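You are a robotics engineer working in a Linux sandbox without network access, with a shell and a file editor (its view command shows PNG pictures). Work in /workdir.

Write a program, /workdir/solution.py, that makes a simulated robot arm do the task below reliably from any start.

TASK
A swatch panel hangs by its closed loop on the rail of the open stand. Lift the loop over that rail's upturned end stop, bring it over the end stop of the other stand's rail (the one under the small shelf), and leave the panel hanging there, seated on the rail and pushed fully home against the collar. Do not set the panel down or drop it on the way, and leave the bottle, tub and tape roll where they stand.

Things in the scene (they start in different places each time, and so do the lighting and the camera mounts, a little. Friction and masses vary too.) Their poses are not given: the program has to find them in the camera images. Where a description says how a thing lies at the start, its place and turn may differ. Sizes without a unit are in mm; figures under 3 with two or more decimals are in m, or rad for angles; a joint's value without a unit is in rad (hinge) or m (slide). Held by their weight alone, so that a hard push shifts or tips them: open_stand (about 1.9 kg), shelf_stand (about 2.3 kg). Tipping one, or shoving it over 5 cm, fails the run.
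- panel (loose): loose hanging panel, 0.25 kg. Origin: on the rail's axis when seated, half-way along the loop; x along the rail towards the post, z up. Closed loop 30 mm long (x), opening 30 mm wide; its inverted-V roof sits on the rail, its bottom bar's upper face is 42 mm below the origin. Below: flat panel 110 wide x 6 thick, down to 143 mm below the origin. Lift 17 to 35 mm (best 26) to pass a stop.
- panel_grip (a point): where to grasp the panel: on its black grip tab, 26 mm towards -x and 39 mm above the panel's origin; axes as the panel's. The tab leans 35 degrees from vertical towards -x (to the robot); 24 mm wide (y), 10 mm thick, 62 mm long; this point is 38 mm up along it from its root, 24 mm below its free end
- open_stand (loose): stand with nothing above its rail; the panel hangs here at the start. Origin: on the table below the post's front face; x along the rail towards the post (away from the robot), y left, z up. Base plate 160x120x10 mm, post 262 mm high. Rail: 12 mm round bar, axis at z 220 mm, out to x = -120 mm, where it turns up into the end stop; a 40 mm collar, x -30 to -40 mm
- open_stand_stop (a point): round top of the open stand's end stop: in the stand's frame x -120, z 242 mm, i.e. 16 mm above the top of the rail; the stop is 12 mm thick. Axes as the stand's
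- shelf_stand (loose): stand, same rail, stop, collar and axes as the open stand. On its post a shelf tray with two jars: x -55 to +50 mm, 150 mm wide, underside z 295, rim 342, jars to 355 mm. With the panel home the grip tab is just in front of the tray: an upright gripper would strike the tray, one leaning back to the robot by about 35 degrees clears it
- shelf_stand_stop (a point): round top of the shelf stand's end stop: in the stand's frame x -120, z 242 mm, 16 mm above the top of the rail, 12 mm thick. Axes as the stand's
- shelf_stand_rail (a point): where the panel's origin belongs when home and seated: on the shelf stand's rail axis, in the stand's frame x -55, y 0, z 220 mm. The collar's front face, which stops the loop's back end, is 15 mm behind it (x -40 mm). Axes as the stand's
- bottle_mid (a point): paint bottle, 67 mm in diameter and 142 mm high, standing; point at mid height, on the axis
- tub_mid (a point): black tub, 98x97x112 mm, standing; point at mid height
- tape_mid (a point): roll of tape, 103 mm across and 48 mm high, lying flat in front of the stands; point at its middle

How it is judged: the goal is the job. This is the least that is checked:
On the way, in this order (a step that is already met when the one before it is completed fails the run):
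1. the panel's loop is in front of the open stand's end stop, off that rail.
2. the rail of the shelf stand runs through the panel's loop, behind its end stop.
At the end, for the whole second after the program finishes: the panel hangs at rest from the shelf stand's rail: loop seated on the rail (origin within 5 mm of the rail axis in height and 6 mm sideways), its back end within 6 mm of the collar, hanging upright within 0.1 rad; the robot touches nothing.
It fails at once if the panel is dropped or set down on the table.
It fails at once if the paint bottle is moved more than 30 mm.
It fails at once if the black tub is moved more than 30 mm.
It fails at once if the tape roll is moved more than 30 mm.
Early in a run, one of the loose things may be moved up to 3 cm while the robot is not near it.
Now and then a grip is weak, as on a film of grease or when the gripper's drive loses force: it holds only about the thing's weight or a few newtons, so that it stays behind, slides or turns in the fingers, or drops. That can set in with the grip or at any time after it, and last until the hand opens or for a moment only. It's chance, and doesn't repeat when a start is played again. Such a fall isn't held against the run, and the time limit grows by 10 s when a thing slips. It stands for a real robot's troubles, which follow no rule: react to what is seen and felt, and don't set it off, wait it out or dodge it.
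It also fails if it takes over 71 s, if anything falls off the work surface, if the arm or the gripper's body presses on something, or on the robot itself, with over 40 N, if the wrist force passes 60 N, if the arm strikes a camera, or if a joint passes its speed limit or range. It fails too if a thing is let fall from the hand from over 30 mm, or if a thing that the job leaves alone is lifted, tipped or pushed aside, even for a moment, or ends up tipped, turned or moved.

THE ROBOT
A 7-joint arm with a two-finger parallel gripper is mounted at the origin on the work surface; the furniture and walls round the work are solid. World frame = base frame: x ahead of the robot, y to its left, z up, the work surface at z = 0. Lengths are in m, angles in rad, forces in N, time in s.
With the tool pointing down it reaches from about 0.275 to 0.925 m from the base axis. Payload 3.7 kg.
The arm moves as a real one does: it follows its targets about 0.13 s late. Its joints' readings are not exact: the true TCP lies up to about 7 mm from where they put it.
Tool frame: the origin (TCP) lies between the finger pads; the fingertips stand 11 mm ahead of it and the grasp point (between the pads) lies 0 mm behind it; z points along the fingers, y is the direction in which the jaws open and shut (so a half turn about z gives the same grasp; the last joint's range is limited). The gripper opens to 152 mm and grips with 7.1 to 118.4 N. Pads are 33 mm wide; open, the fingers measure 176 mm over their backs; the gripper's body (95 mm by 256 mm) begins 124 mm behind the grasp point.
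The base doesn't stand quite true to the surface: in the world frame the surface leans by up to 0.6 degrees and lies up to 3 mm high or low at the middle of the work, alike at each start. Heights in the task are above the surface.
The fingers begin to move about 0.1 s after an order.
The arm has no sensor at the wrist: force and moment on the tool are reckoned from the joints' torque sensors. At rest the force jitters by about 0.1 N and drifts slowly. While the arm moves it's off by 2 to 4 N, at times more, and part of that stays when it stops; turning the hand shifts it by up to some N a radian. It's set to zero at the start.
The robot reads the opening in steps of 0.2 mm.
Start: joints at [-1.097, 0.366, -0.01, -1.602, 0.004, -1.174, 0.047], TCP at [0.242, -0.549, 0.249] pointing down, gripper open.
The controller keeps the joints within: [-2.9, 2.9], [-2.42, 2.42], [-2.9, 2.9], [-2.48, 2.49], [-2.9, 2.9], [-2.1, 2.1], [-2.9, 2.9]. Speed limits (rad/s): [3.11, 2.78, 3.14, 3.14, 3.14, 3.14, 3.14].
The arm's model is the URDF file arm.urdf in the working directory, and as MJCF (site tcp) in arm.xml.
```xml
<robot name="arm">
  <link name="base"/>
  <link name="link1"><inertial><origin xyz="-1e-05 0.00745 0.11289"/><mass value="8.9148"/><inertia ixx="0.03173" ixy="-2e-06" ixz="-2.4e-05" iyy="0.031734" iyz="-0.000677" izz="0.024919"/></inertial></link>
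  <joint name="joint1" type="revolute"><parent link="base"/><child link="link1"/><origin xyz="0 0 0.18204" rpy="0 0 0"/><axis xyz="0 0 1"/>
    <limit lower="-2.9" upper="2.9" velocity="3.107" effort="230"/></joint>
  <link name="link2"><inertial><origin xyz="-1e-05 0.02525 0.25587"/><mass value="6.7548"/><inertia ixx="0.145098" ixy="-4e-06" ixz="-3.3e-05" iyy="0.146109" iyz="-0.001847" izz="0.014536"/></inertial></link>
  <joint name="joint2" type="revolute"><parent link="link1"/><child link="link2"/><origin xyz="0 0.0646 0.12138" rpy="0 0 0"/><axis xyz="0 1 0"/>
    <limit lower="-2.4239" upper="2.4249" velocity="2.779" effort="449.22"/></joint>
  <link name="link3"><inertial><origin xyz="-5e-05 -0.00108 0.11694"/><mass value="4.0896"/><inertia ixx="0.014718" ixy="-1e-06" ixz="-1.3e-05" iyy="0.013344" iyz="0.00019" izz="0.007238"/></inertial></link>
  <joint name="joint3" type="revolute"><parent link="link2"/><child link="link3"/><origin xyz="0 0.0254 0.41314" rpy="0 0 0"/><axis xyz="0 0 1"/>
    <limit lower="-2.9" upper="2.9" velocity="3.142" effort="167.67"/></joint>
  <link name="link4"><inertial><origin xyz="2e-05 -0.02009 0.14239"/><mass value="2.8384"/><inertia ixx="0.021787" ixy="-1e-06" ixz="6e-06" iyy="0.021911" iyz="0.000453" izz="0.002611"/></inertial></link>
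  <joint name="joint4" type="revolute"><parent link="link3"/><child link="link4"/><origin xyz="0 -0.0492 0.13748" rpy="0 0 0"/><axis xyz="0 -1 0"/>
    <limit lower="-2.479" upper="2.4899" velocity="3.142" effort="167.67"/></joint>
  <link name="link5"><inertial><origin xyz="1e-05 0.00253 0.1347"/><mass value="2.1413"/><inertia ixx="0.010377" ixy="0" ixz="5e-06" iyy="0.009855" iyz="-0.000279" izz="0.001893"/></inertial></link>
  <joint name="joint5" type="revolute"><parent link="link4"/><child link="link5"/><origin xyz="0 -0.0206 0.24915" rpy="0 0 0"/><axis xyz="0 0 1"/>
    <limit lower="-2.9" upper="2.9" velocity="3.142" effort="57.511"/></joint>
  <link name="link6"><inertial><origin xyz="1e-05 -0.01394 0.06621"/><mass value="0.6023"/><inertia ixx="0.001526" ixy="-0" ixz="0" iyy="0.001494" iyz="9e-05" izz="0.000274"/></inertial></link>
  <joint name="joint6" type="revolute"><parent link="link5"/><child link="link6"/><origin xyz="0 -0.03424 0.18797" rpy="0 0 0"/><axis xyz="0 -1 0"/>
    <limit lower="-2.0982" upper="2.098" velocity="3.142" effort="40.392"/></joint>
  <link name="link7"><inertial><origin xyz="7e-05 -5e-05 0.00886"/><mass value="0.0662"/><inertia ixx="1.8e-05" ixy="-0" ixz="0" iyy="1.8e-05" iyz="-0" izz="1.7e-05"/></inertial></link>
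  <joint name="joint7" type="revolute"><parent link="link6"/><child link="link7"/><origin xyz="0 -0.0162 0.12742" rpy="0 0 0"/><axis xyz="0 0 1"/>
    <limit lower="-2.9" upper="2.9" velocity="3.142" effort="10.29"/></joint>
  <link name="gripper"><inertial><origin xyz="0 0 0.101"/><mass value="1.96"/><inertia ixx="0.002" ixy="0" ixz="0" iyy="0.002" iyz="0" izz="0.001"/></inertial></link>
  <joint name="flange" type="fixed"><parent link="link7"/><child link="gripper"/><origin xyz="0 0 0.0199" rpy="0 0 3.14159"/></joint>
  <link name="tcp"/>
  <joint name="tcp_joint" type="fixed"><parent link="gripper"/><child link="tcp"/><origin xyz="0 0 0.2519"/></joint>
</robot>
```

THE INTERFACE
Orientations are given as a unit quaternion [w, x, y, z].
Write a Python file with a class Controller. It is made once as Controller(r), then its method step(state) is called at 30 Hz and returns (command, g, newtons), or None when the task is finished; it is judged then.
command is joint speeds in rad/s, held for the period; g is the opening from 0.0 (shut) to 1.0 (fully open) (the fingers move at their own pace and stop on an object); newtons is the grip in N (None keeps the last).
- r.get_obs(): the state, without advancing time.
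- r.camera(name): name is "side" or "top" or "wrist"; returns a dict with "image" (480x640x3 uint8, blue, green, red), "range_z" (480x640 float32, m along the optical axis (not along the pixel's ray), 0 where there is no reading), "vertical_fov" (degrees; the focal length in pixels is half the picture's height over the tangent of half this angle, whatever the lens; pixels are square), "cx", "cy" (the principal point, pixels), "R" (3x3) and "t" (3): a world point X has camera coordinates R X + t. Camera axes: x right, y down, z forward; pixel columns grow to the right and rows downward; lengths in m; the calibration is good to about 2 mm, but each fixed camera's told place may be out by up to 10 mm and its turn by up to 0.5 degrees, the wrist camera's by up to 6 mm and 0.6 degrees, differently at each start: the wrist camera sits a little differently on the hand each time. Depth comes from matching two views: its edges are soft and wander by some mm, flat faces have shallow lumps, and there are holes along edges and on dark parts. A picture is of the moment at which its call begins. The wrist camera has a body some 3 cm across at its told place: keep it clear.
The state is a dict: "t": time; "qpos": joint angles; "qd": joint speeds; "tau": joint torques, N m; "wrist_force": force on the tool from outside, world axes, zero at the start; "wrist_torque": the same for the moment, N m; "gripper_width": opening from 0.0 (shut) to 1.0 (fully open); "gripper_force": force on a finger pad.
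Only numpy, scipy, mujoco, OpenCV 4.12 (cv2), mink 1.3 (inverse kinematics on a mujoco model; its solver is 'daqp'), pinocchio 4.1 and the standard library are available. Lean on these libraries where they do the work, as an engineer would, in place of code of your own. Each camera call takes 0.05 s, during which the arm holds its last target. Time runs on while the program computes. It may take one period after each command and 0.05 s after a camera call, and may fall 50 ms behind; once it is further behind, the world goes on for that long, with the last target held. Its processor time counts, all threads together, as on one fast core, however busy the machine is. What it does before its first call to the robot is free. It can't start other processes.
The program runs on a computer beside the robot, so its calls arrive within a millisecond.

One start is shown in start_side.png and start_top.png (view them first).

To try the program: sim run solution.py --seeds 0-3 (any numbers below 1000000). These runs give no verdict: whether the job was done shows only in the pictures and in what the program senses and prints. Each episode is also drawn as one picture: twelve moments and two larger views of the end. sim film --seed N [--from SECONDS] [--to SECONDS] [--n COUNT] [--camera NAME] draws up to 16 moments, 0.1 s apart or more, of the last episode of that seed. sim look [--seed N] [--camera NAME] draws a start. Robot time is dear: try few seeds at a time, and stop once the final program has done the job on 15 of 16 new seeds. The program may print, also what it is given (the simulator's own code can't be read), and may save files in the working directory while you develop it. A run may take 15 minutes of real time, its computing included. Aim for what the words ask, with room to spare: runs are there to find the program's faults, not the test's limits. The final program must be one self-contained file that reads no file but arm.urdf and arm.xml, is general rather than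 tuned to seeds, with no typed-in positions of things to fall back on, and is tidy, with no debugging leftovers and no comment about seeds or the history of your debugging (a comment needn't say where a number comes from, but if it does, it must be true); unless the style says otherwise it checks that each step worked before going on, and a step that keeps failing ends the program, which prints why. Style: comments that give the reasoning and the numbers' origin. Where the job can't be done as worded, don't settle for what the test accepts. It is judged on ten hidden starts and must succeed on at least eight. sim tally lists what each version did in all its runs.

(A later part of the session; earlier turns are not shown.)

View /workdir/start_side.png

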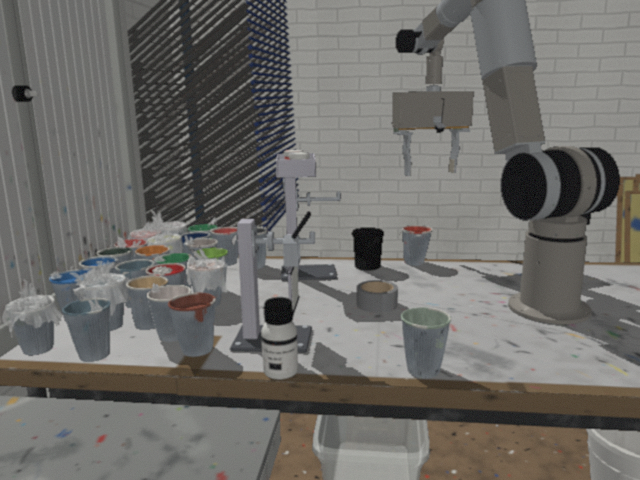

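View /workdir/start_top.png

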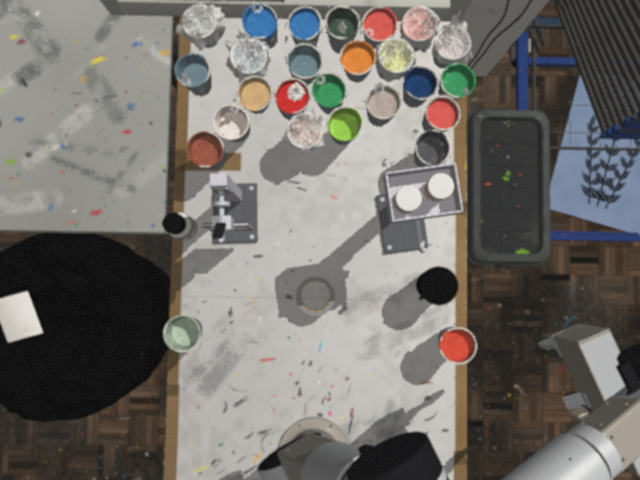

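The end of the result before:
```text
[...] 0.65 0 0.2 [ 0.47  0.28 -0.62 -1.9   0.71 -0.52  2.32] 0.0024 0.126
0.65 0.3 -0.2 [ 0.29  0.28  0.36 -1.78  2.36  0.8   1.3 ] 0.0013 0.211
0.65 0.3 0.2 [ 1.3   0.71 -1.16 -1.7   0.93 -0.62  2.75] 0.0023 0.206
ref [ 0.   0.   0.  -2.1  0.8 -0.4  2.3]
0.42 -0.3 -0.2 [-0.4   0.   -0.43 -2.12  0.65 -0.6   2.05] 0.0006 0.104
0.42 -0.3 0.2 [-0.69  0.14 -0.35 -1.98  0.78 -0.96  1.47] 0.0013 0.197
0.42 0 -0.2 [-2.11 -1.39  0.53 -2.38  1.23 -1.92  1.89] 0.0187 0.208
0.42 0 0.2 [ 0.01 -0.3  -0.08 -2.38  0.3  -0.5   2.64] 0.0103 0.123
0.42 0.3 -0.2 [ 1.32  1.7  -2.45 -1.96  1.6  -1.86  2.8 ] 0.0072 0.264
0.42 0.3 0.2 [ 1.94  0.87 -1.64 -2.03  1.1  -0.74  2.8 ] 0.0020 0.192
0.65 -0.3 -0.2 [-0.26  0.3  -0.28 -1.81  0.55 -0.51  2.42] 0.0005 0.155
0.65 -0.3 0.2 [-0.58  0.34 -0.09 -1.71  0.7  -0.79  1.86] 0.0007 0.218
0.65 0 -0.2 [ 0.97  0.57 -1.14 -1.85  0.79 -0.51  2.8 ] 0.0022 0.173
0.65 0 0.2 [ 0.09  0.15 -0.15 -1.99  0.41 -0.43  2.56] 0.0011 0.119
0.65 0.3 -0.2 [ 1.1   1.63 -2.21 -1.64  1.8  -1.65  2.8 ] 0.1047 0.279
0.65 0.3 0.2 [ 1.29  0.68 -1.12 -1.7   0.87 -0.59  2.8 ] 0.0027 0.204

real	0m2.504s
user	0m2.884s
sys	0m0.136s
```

```bash
cd /workdir; sim look --seed 24 --camera top; ls pics; python - <<'E'
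import cv2,numpy as np,os
ims=[cv2.imread(f'pics/look_{s}.png')[90:360,150:500] if os.path.exists(f'pics/look_{s}.png') else np.zeros((270,350,3),np.uint8) for s in range(10,30)]
cv2.imwrite('dev/v.png',np.vstack([np.hstack(ims[i:i+5]) for i in range(0,20,5)]))
E
```

View /workdir/dev/v.png

```text
picture: /workdir/pics/look_24.png
look_1.png
look_10.png
look_11.png
look_12.png
look_13.png
look_14.png
look_15.png
look_16.png
look_17.png
look_18.png
look_19.png
look_2.png
look_20.png
look_21.png
look_22.png
look_23.png
look_24.png
look_3.png
look_4.png
look_5.png
look_6.png
look_7.png
look_8.png
look_9.png
```

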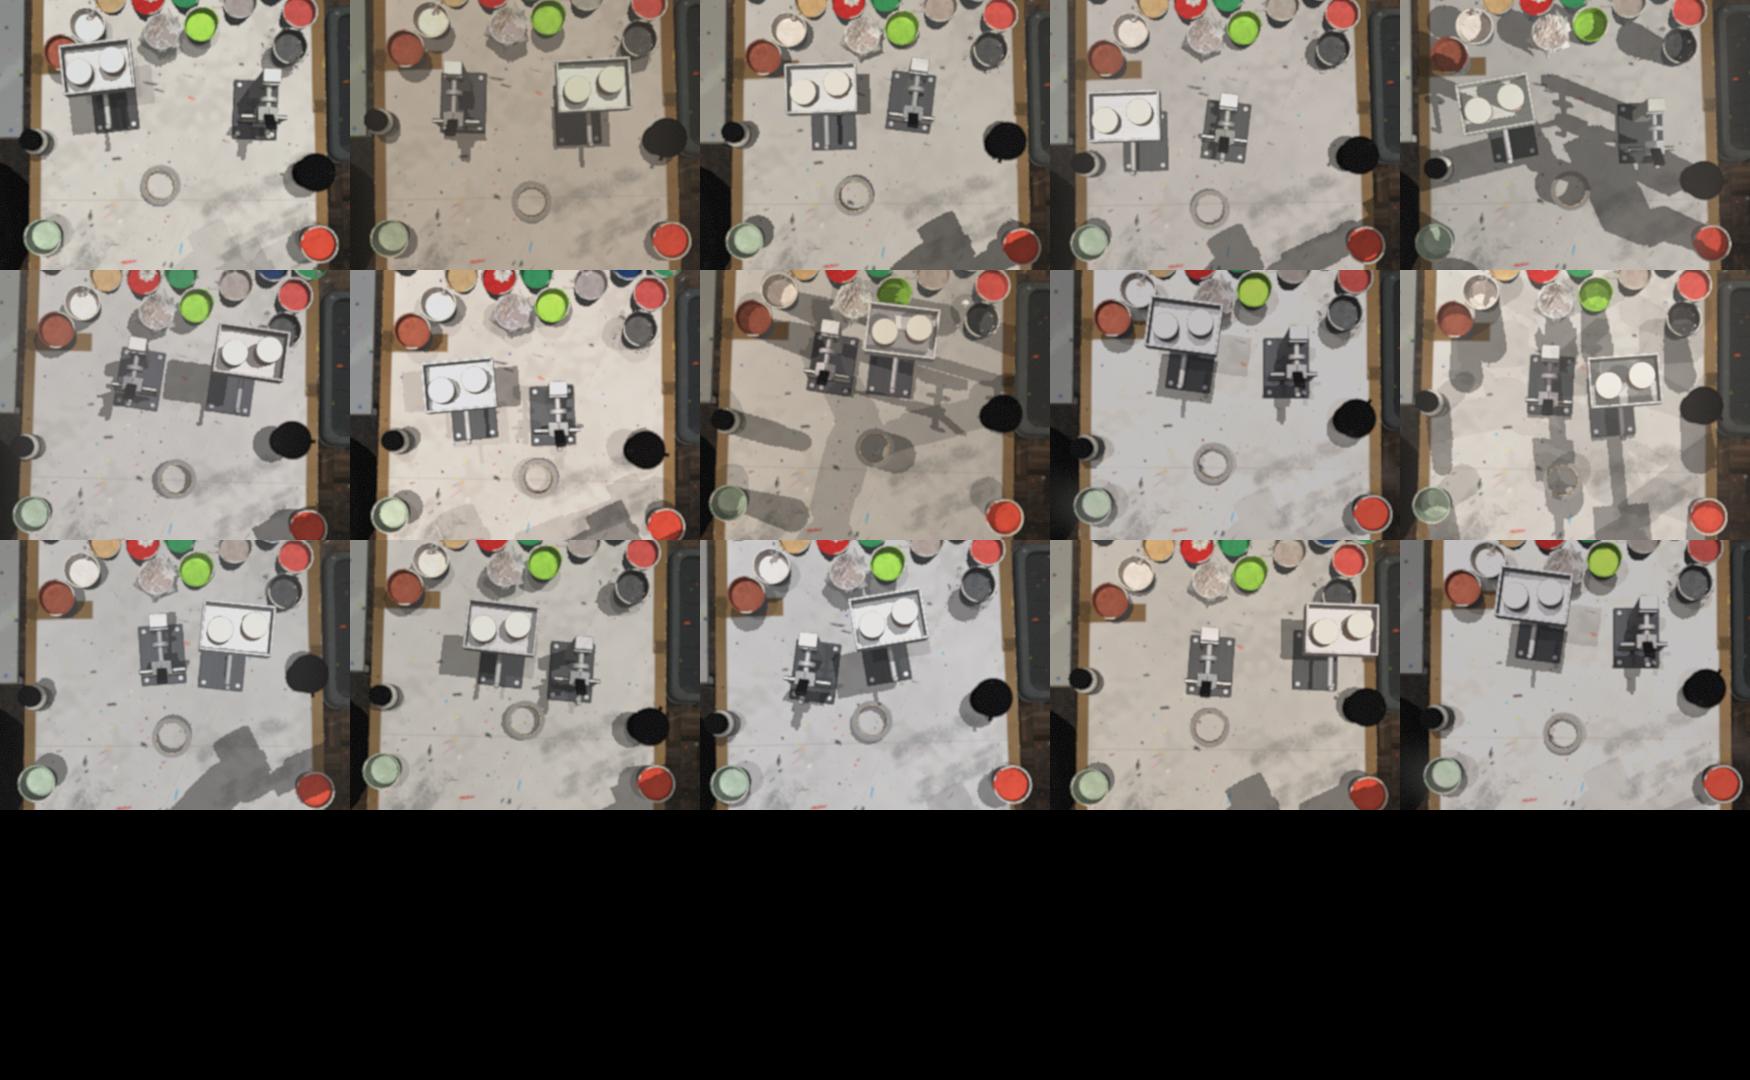

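```bash
cd /workdir/dev; cat > cap1.py <<'E'
import numpy as np, pickle, os, cv2, mujoco, mink, time
from scipy.spatial.transform import Rotation as Ro
DT=1/30
def cloud(c):
    z=c['range_z']; f=240/np.tan(np.radians(c['vertical_fov'])/2)
    v,u=np.mgrid[:480,:640]
    P=np.stack([(u-c['cx'])*z/f,(v-c['cy'])*z/f,z],-1)
    return (P-c['t'])@np.array(c['R']), z>0
def T(p=(0,0,0),R=np.eye(3)):
    M=np.eye(4); M[:3,:3]=R; M[:3,3]=p; return M
def Rz(a): return Ro.from_euler('z',a).as_matrix()
def tool(lean):
    z=np.array([np.sin(lean),0,-np.cos(lean)]); x=np.array([np.cos(lean),0,np.sin(lean)])
    return np.c_[x,np.cross(z,x),z]
def coarse(c):
    W,ok=cloud(c); ok&=(W[...,0]>0.35)&(abs(W[...,1])<0.45)&(W[...,0]<0.95)
    tray=W[ok&(W[...,2]>0.315)&(W[...,2]<0.37)]
    tray=tray[np.linalg.norm(tray[:,:2]-np.median(tray[:,:2],0),axis=1)<0.11]
    (cx,cy),(w,h),a=cv2.minAreaRect(tray[:,:2].astype(np.float32)); a=(np.radians(a)+np.pi/4)%(np.pi/2)-np.pi/4
    S=T((cx,cy,0),Rz(a))@T((0.0025,0,0))
    P=W[ok&(W[...,2]>0.2)&(W[...,2]<0.3)]; L=(P-S[:3,3])@S[:3,:3]
    P=P[~((abs(L[:,1])<0.1)&(L[:,0]>-0.15)&(L[:,0]<0.08))]
    P=P[np.linalg.norm(P[:,:2]-np.median(P[:,:2],0),axis=1)<0.12]
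    m=P[:,:2].mean(0); d=np.linalg.svd(P[:,:2]-m,full_matrices=False)[2][0]; d*=np.sign(d[0])
    far=np.percentile((P[:,:2]-m)@d,99); o=m+d*(far-0.03)
    return T((*o,0),Rz(np.arctan2(d[1],d[0]))),S
class Controller:
    def __init__(s,r):
        s.r=r; s.m=mujoco.MjModel.from_xml_path('arm.xml'); s.cfg=mink.Configuration(s.m)
        s.ft=mink.FrameTask('tcp','site',1.0,0.5); s.pt=mink.PostureTask(s.m,cost=1e-3)
        s.lim=[mink.ConfigurationLimit(s.m,min_distance_from_limits=0.05)]
        s.ref=np.array([0,0,0,-2.1,0,-0.4,0.]); s.g=1.0; s.gen=s.run(); s.log=[]; s.shots=[]
    def ik(s,M,q0,n=60):
        s.cfg.update(q0); s.ft.set_target(mink.SE3.from_matrix(M)); s.pt.set_target(s.ref)
        for i in range(n):
            v=mink.solve_ik(s.cfg,[s.ft,s.pt],1,'daqp',damping=1e-6,limits=s.lim); v*=min(1,0.2/max(1e-9,abs(v).max())); s.cfg.integrate_inplace(v,1)
        return s.cfg.q.copy()
    def movej(s,q,v=0.9):
        q0=s.q.copy(); n=int(max(0.7,abs(q-q0).max()/v*1.5)/DT)
        for i in range(1,n+1):
            u=i/n; yield q0+(q-q0)*(u*u*u*(10-15*u+6*u*u))
        for i in range(12): yield q
    def shot(s,name):
        c=s.r.camera('wrist'); s.shots.append((name,c,s.st)); print(name,s.st['t'],np.round(s.st['qpos']-s.q,4),np.round(s.st['wrist_force'],2),np.round(s.q,2))
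    def run(s):
        top=s.r.camera('top'); O,S=coarse(top); print(np.round(O[:2,3],3),np.round(S[:2,3],3))
        s.shot('start')
        yield from s.movej(s.ik(T((0.33,-0.45,0.45),Rz(-0.9)@tool(0.2)),s.q))
        for nm,F,p,yaw,lean in [('o35',O,(-0.155,0,0.325),0,35),('o65',O,(-0.2,0,0.27),0,65),('oside',O,(-0.17,0,0.30),0.9*np.sign(O[1,3]-S[1,3])*-1,55),('o35b',O,(-0.2,0,0.33),0,35),('s35',S,(-0.18,0,0.29),0,35),('s65',S,(-0.2,0,0.27),0,65)]:
            yield from s.movej(s.ik(F@T(p,Rz(yaw)@tool(np.radians(lean))),s.ref if nm=='o35' else s.q)); s.shot(nm)
            if nm=='o35':
                s.shot('o35_2'); s.g=0.45
        pickle.dump(dict(top=top,O=O,S=S,shots=s.shots,log=s.log),open('/workdir/dev/data/w_%.3f.pkl'%O[1,3],'wb'))
    def step(s,st):
        s.st=st
        if not s.log: s.q=st['qpos'].copy()
        s.log.append((st,s.q.copy()))
        q=next(s.gen,None)
        if q is None: return None
        v=(q-s.q)/DT; s.q=q.copy(); return v,s.g,40
E
python - <<'E'
import pickle,numpy as np,sys
from cap1 import *
for s in range(8):
    O,S=coarse(pickle.load(open(f'data/s{s}.pkl','rb'))['top'])
    print(s,np.round([O[0,3],O[1,3],np.arctan2(O[1,0],O[0,0]),S[0,3],S[1,3],np.arctan2(S[1,0],S[0,0])],3))
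E
cd ..; time sim run dev/cap1.py --seeds 3; ls dev/data
```

```text
0 [ 0.668  0.126 -0.157  0.68  -0.107  0.082]
1 [ 0.711 -0.038  0.135  0.663  0.135 -0.038]
2 [ 0.597  0.062 -0.151  0.691 -0.132 -0.138]
3 [ 0.576 -0.117  0.027  0.608  0.154 -0.107]
4 [ 0.683  0.077 -0.158  0.669 -0.092 -0.074]
5 [ 0.624 -0.234 -0.057  0.719  0.094 -0.139]
6 [ 0.658  0.109 -0.068  0.718 -0.136 -0.061]
7 [ 0.632 -0.037 -0.087  0.611  0.173  0.109]
seed 3: ran (21.28 s)
  peaks (forces smoothed over 0.04 s; joint_speed as a share of its limit): {'wrist_N': 4.12, 'joint_speed': 0.36}
  printed:
    [ 0.576 -0.117] [0.608 0.154]
    start 0.0 [0. 0. 0. 0. 0. 0. 0.] [0. 0. 0.] [-1.1   0.37 -0.01 -1.6   0.   -1.17  0.05]
    o35 3.0 [-0.0002  0.0003 -0.0001  0.0022 -0.0002 -0.0007  0.    ] [-1.42 -1.24 -1.4 ] [ 0.13 -0.31 -0.39 -2.23  0.1  -0.62 -0.37]
    o35_2 3.0 [-0.0002  0.0003 -0.0001  0.0022 -0.0002 -0.0007  0.    ] [-1.42 -1.24 -1.4 ] [ 0.13 -0.31 -0.39 -2.23  0.1  -0.62 -0.37]
    o65 6.8333 [ 0.     -0.0008 -0.      0.0008 -0.0001  0.0002 -0.    ] [-2.12  1.01 -0.74] [ 0.19 -0.02 -1.29 -2.43  1.57 -0.94 -2.38]
    oside 10.4167 [-0.0006 -0.0002 -0.0002  0.0006 -0.0001 -0.0009  0.    ] [-3.84 -1.15 -2.41] [ 1.25 -1.09 -1.13 -2.04 -0.31 -0.95 -0.8 ]
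    o35b 12.7333 [ 0.0013 -0.0019 -0.0003  0.0014 -0.0007 -0.0003  0.    ] [-2.28 -0.79 -1.62] [ 0.12 -0.43 -0.38 -2.27  0.03 -0.68 -0.32]
    s35 15.95 [ 0.0001 -0.0008 -0.0003  0.0008  0.      0.0001  0.    ] [-0.09 -1.11 -0.65] [ 0.33 -0.26  0.44 -2.43 -0.62 -0.63  1.34]
    s65 19.9333 [-0.0008 -0.0009  0.0001  0.0004 -0.0002  0.0001  0.    ] [-1.35  0.44 -1.74] [ 2.46  0.71 -1.38 -2.43 -1.23 -0.44  2.52]
seed 3 drawn, picture: /workdir/pics/film_9_3.png
1 run
s0.pkl
s1.pkl
s2.pkl
s3.pkl
s4.pkl
s5.pkl
s6.pkl
s7.pkl
w_-0.117.pkl

real	0m33.037s
user	0m0.034s
sys	0m0.005s
```

View /workdir/pics/film_9_3.png

```bash
cd /workdir/dev; cat > v1.py <<'E'
from cap1 import *
d=pickle.load(open('data/w_-0.117.pkl','rb'))
ims=[];dep=[]
for n,c,st in d['shots']:
    if n in('o35_2','start'): continue
    ims.append(c['image']); z=c['range_z']; h=cv2.applyColorMap(np.clip((z-0.15)/0.45*255,0,255).astype(np.uint8),cv2.COLORMAP_TURBO); h[z==0]=0; dep.append(h)
cv2.imwrite('v.png',np.vstack([np.hstack(ims[:3]),np.hstack(dep[:3])]))
cv2.imwrite('v2.png',np.vstack([np.hstack(ims[3:]),np.hstack(dep[3:])]))
E
python v1.py
```

View /workdir/dev/v.png

View /workdir/dev/v2.png

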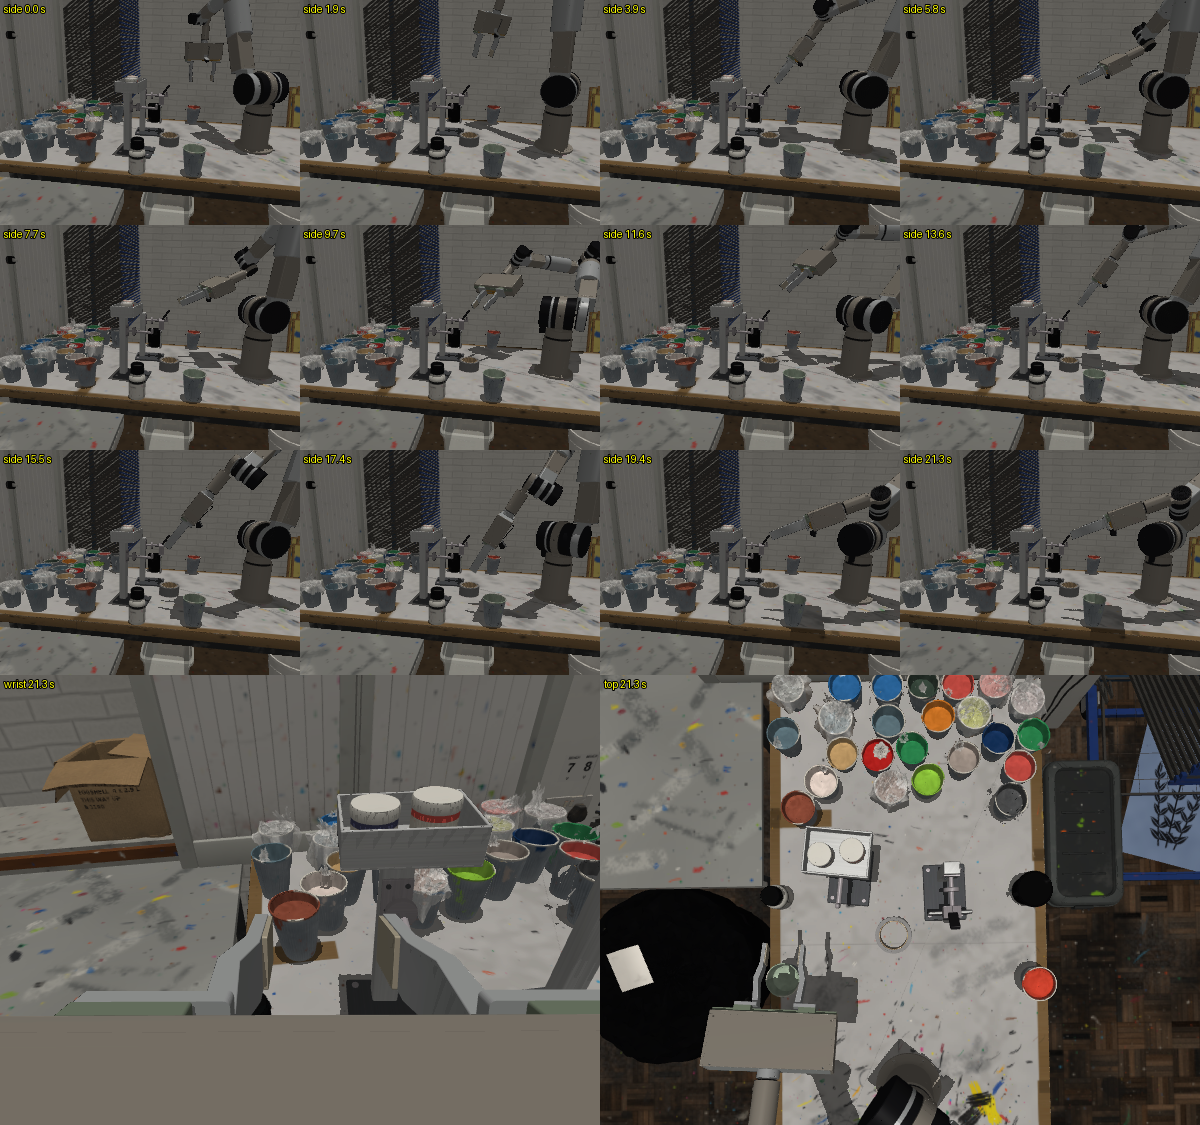

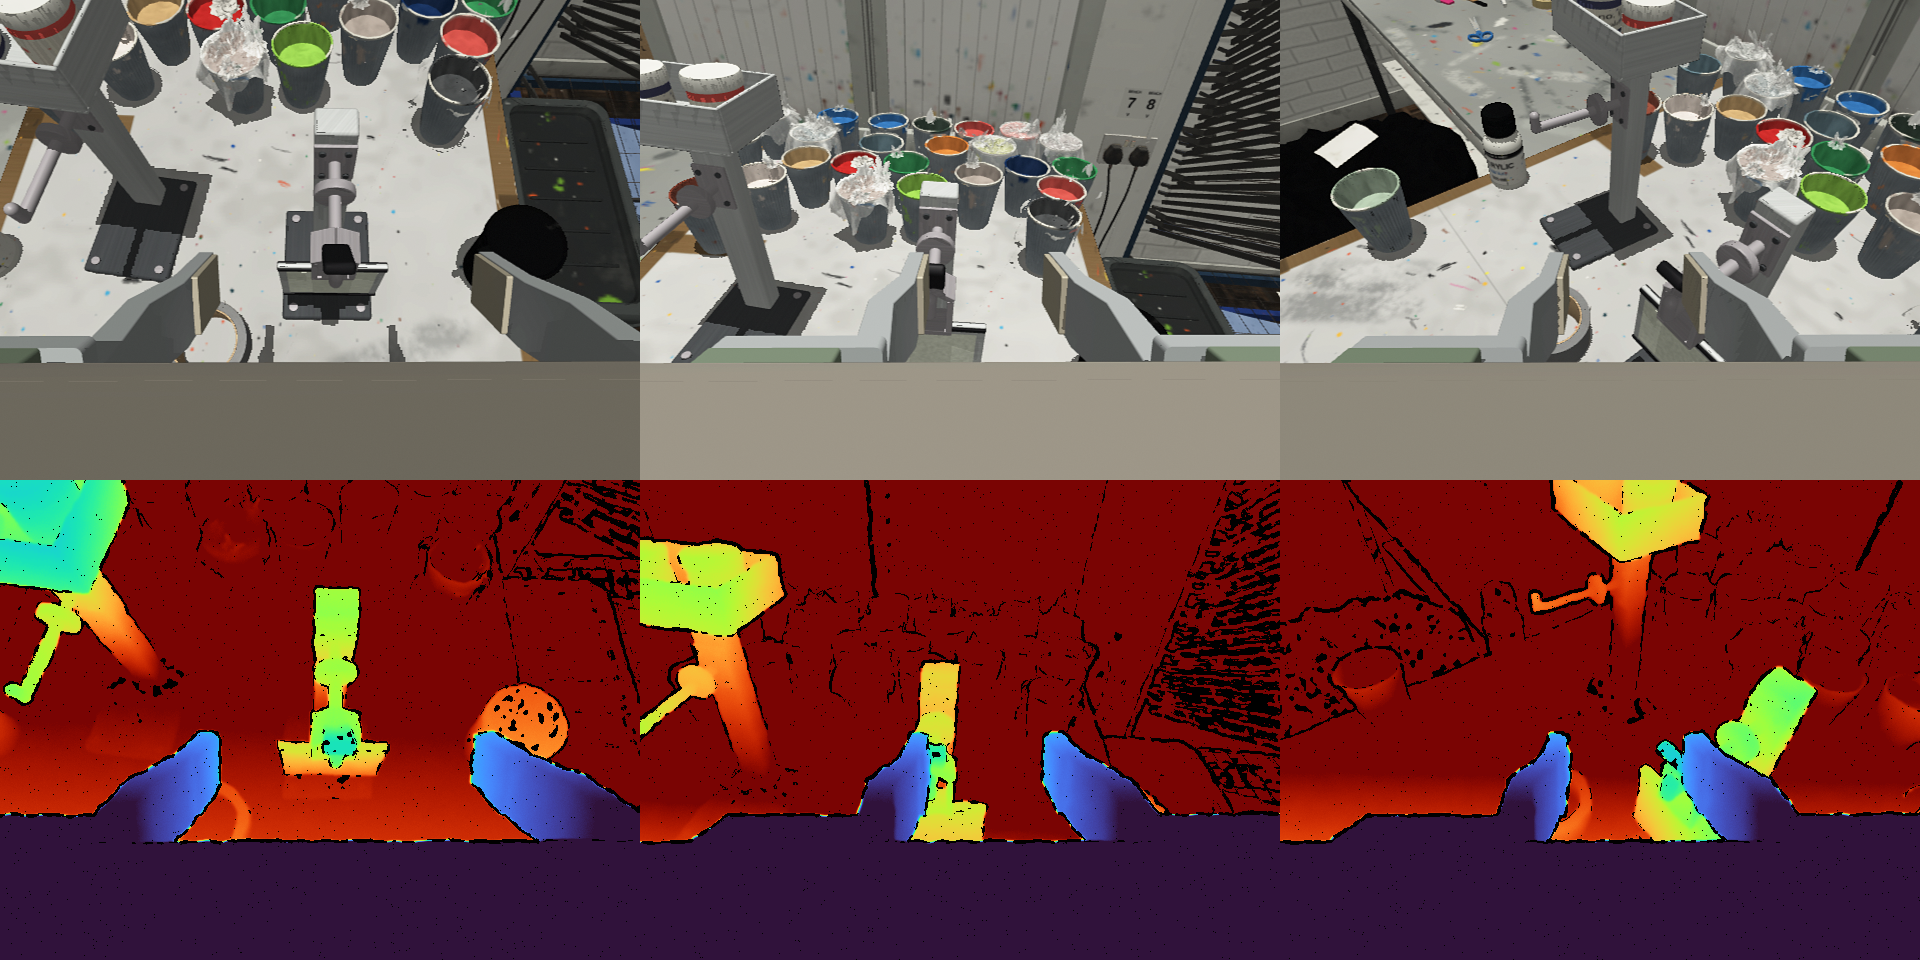

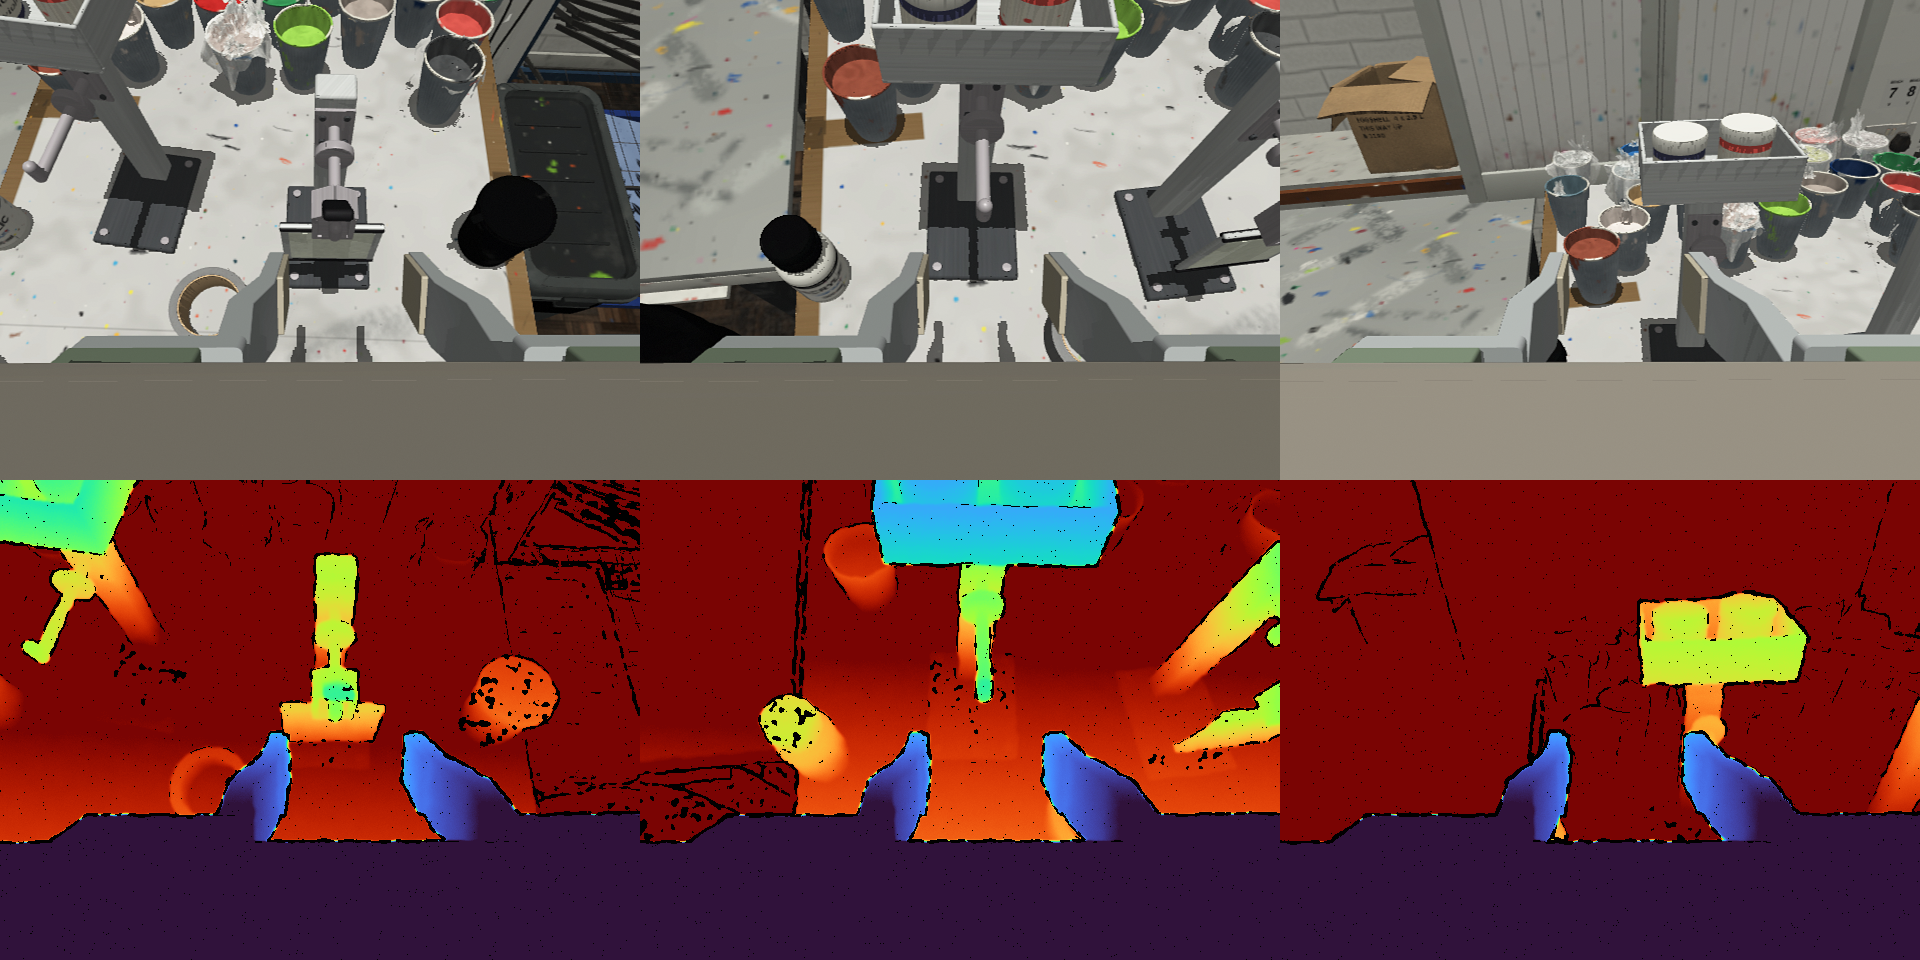

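```bash
cd /workdir/dev; cat > viz.py <<'E'
import numpy as np, cv2
def plot(P,col,a,b,ra,rb,sc=4,grid=10):
    P=P*1000; w=int((ra[1]-ra[0])*sc); h=int((rb[1]-rb[0])*sc); im=np.full((h,w,3),255,np.uint8)
    for x in range(int(np.ceil(ra[0]/grid))*grid,ra[1],grid):
        u=int((x-ra[0])*sc); cv2.line(im,(u,0),(u,h),(225,225,225) if x%50 else (170,170,170),1)
        if x%20==0: cv2.putText(im,str(x),(u-10,h-3),0,0.35,(0,0,0))
    for y in range(int(np.ceil(rb[0]/grid))*grid,rb[1],grid):
        v=h-1-int((y-rb[0])*sc); cv2.line(im,(0,v),(w,v),(225,225,225) if y%50 else (170,170,170),1)
        if y%20==0: cv2.putText(im,str(y),(0,v),0,0.35,(0,0,0))
    u=((P[:,a]-ra[0])*sc).astype(int); v=h-1-((P[:,b]-rb[0])*sc).astype(int); k=(u>=0)&(u<w-1)&(v>=0)&(v<h-1)
    col=np.broadcast_to(col,P.shape)
    for du in(0,1):
      for dv in (0,1): im[v[k]+dv,u[k]+du]=col[k]
    return im
E
cat > v2.py <<'E'
from cap1 import *; from viz import *
d=pickle.load(open('data/w_-0.117.pkl','rb')); sh={n:(c,st) for n,c,st in d['shots']}
def loc(n,F):
    W,ok=cloud(sh[n][0]); ok&=sh[n][0]['range_z']>0.27; L=(W[ok]-F[:3,3])@F[:3,:3]
    return L[(abs(L[:,1])<0.09)&(L[:,0]>-0.17)&(L[:,0]<0.07)&(L[:,2]>-0.02)]
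cols=[(255,0,0),(0,160,0),(0,0,255)]
Ls=[loc(n,d['O']) for n in('o35','o65','oside')]; P=np.vstack(Ls); C=np.vstack([np.tile(c,(len(l),1)) for c,l in zip(cols,Ls)])
k=P[:,2]>0.05
a=plot(P,C,0,2,(-160,60),(-10,300),3); b=plot(P[k&(P[:,0]<-0.06)],C[k&(P[:,0]<-0.06)],1,2,(-80,80),(-10,300),3); c=plot(P[k],C[k],1,0,(-80,80),(-200,110),3)
cv2.imwrite('v.png',np.hstack([a,b,c]))
cr=[cv2.resize(sh[n][0]['image'][y:y+220,x:x+160],None,fx=4,fy=4,interpolation=cv2.INTER_CUBIC) for n,x,y in(('o35',255,100),('o65',225,150),('oside',345,150))]
cv2.imwrite('v2.png',np.hstack(cr))
E
python v2.py
```

View /workdir/dev/v.png

View /workdir/dev/v2.png

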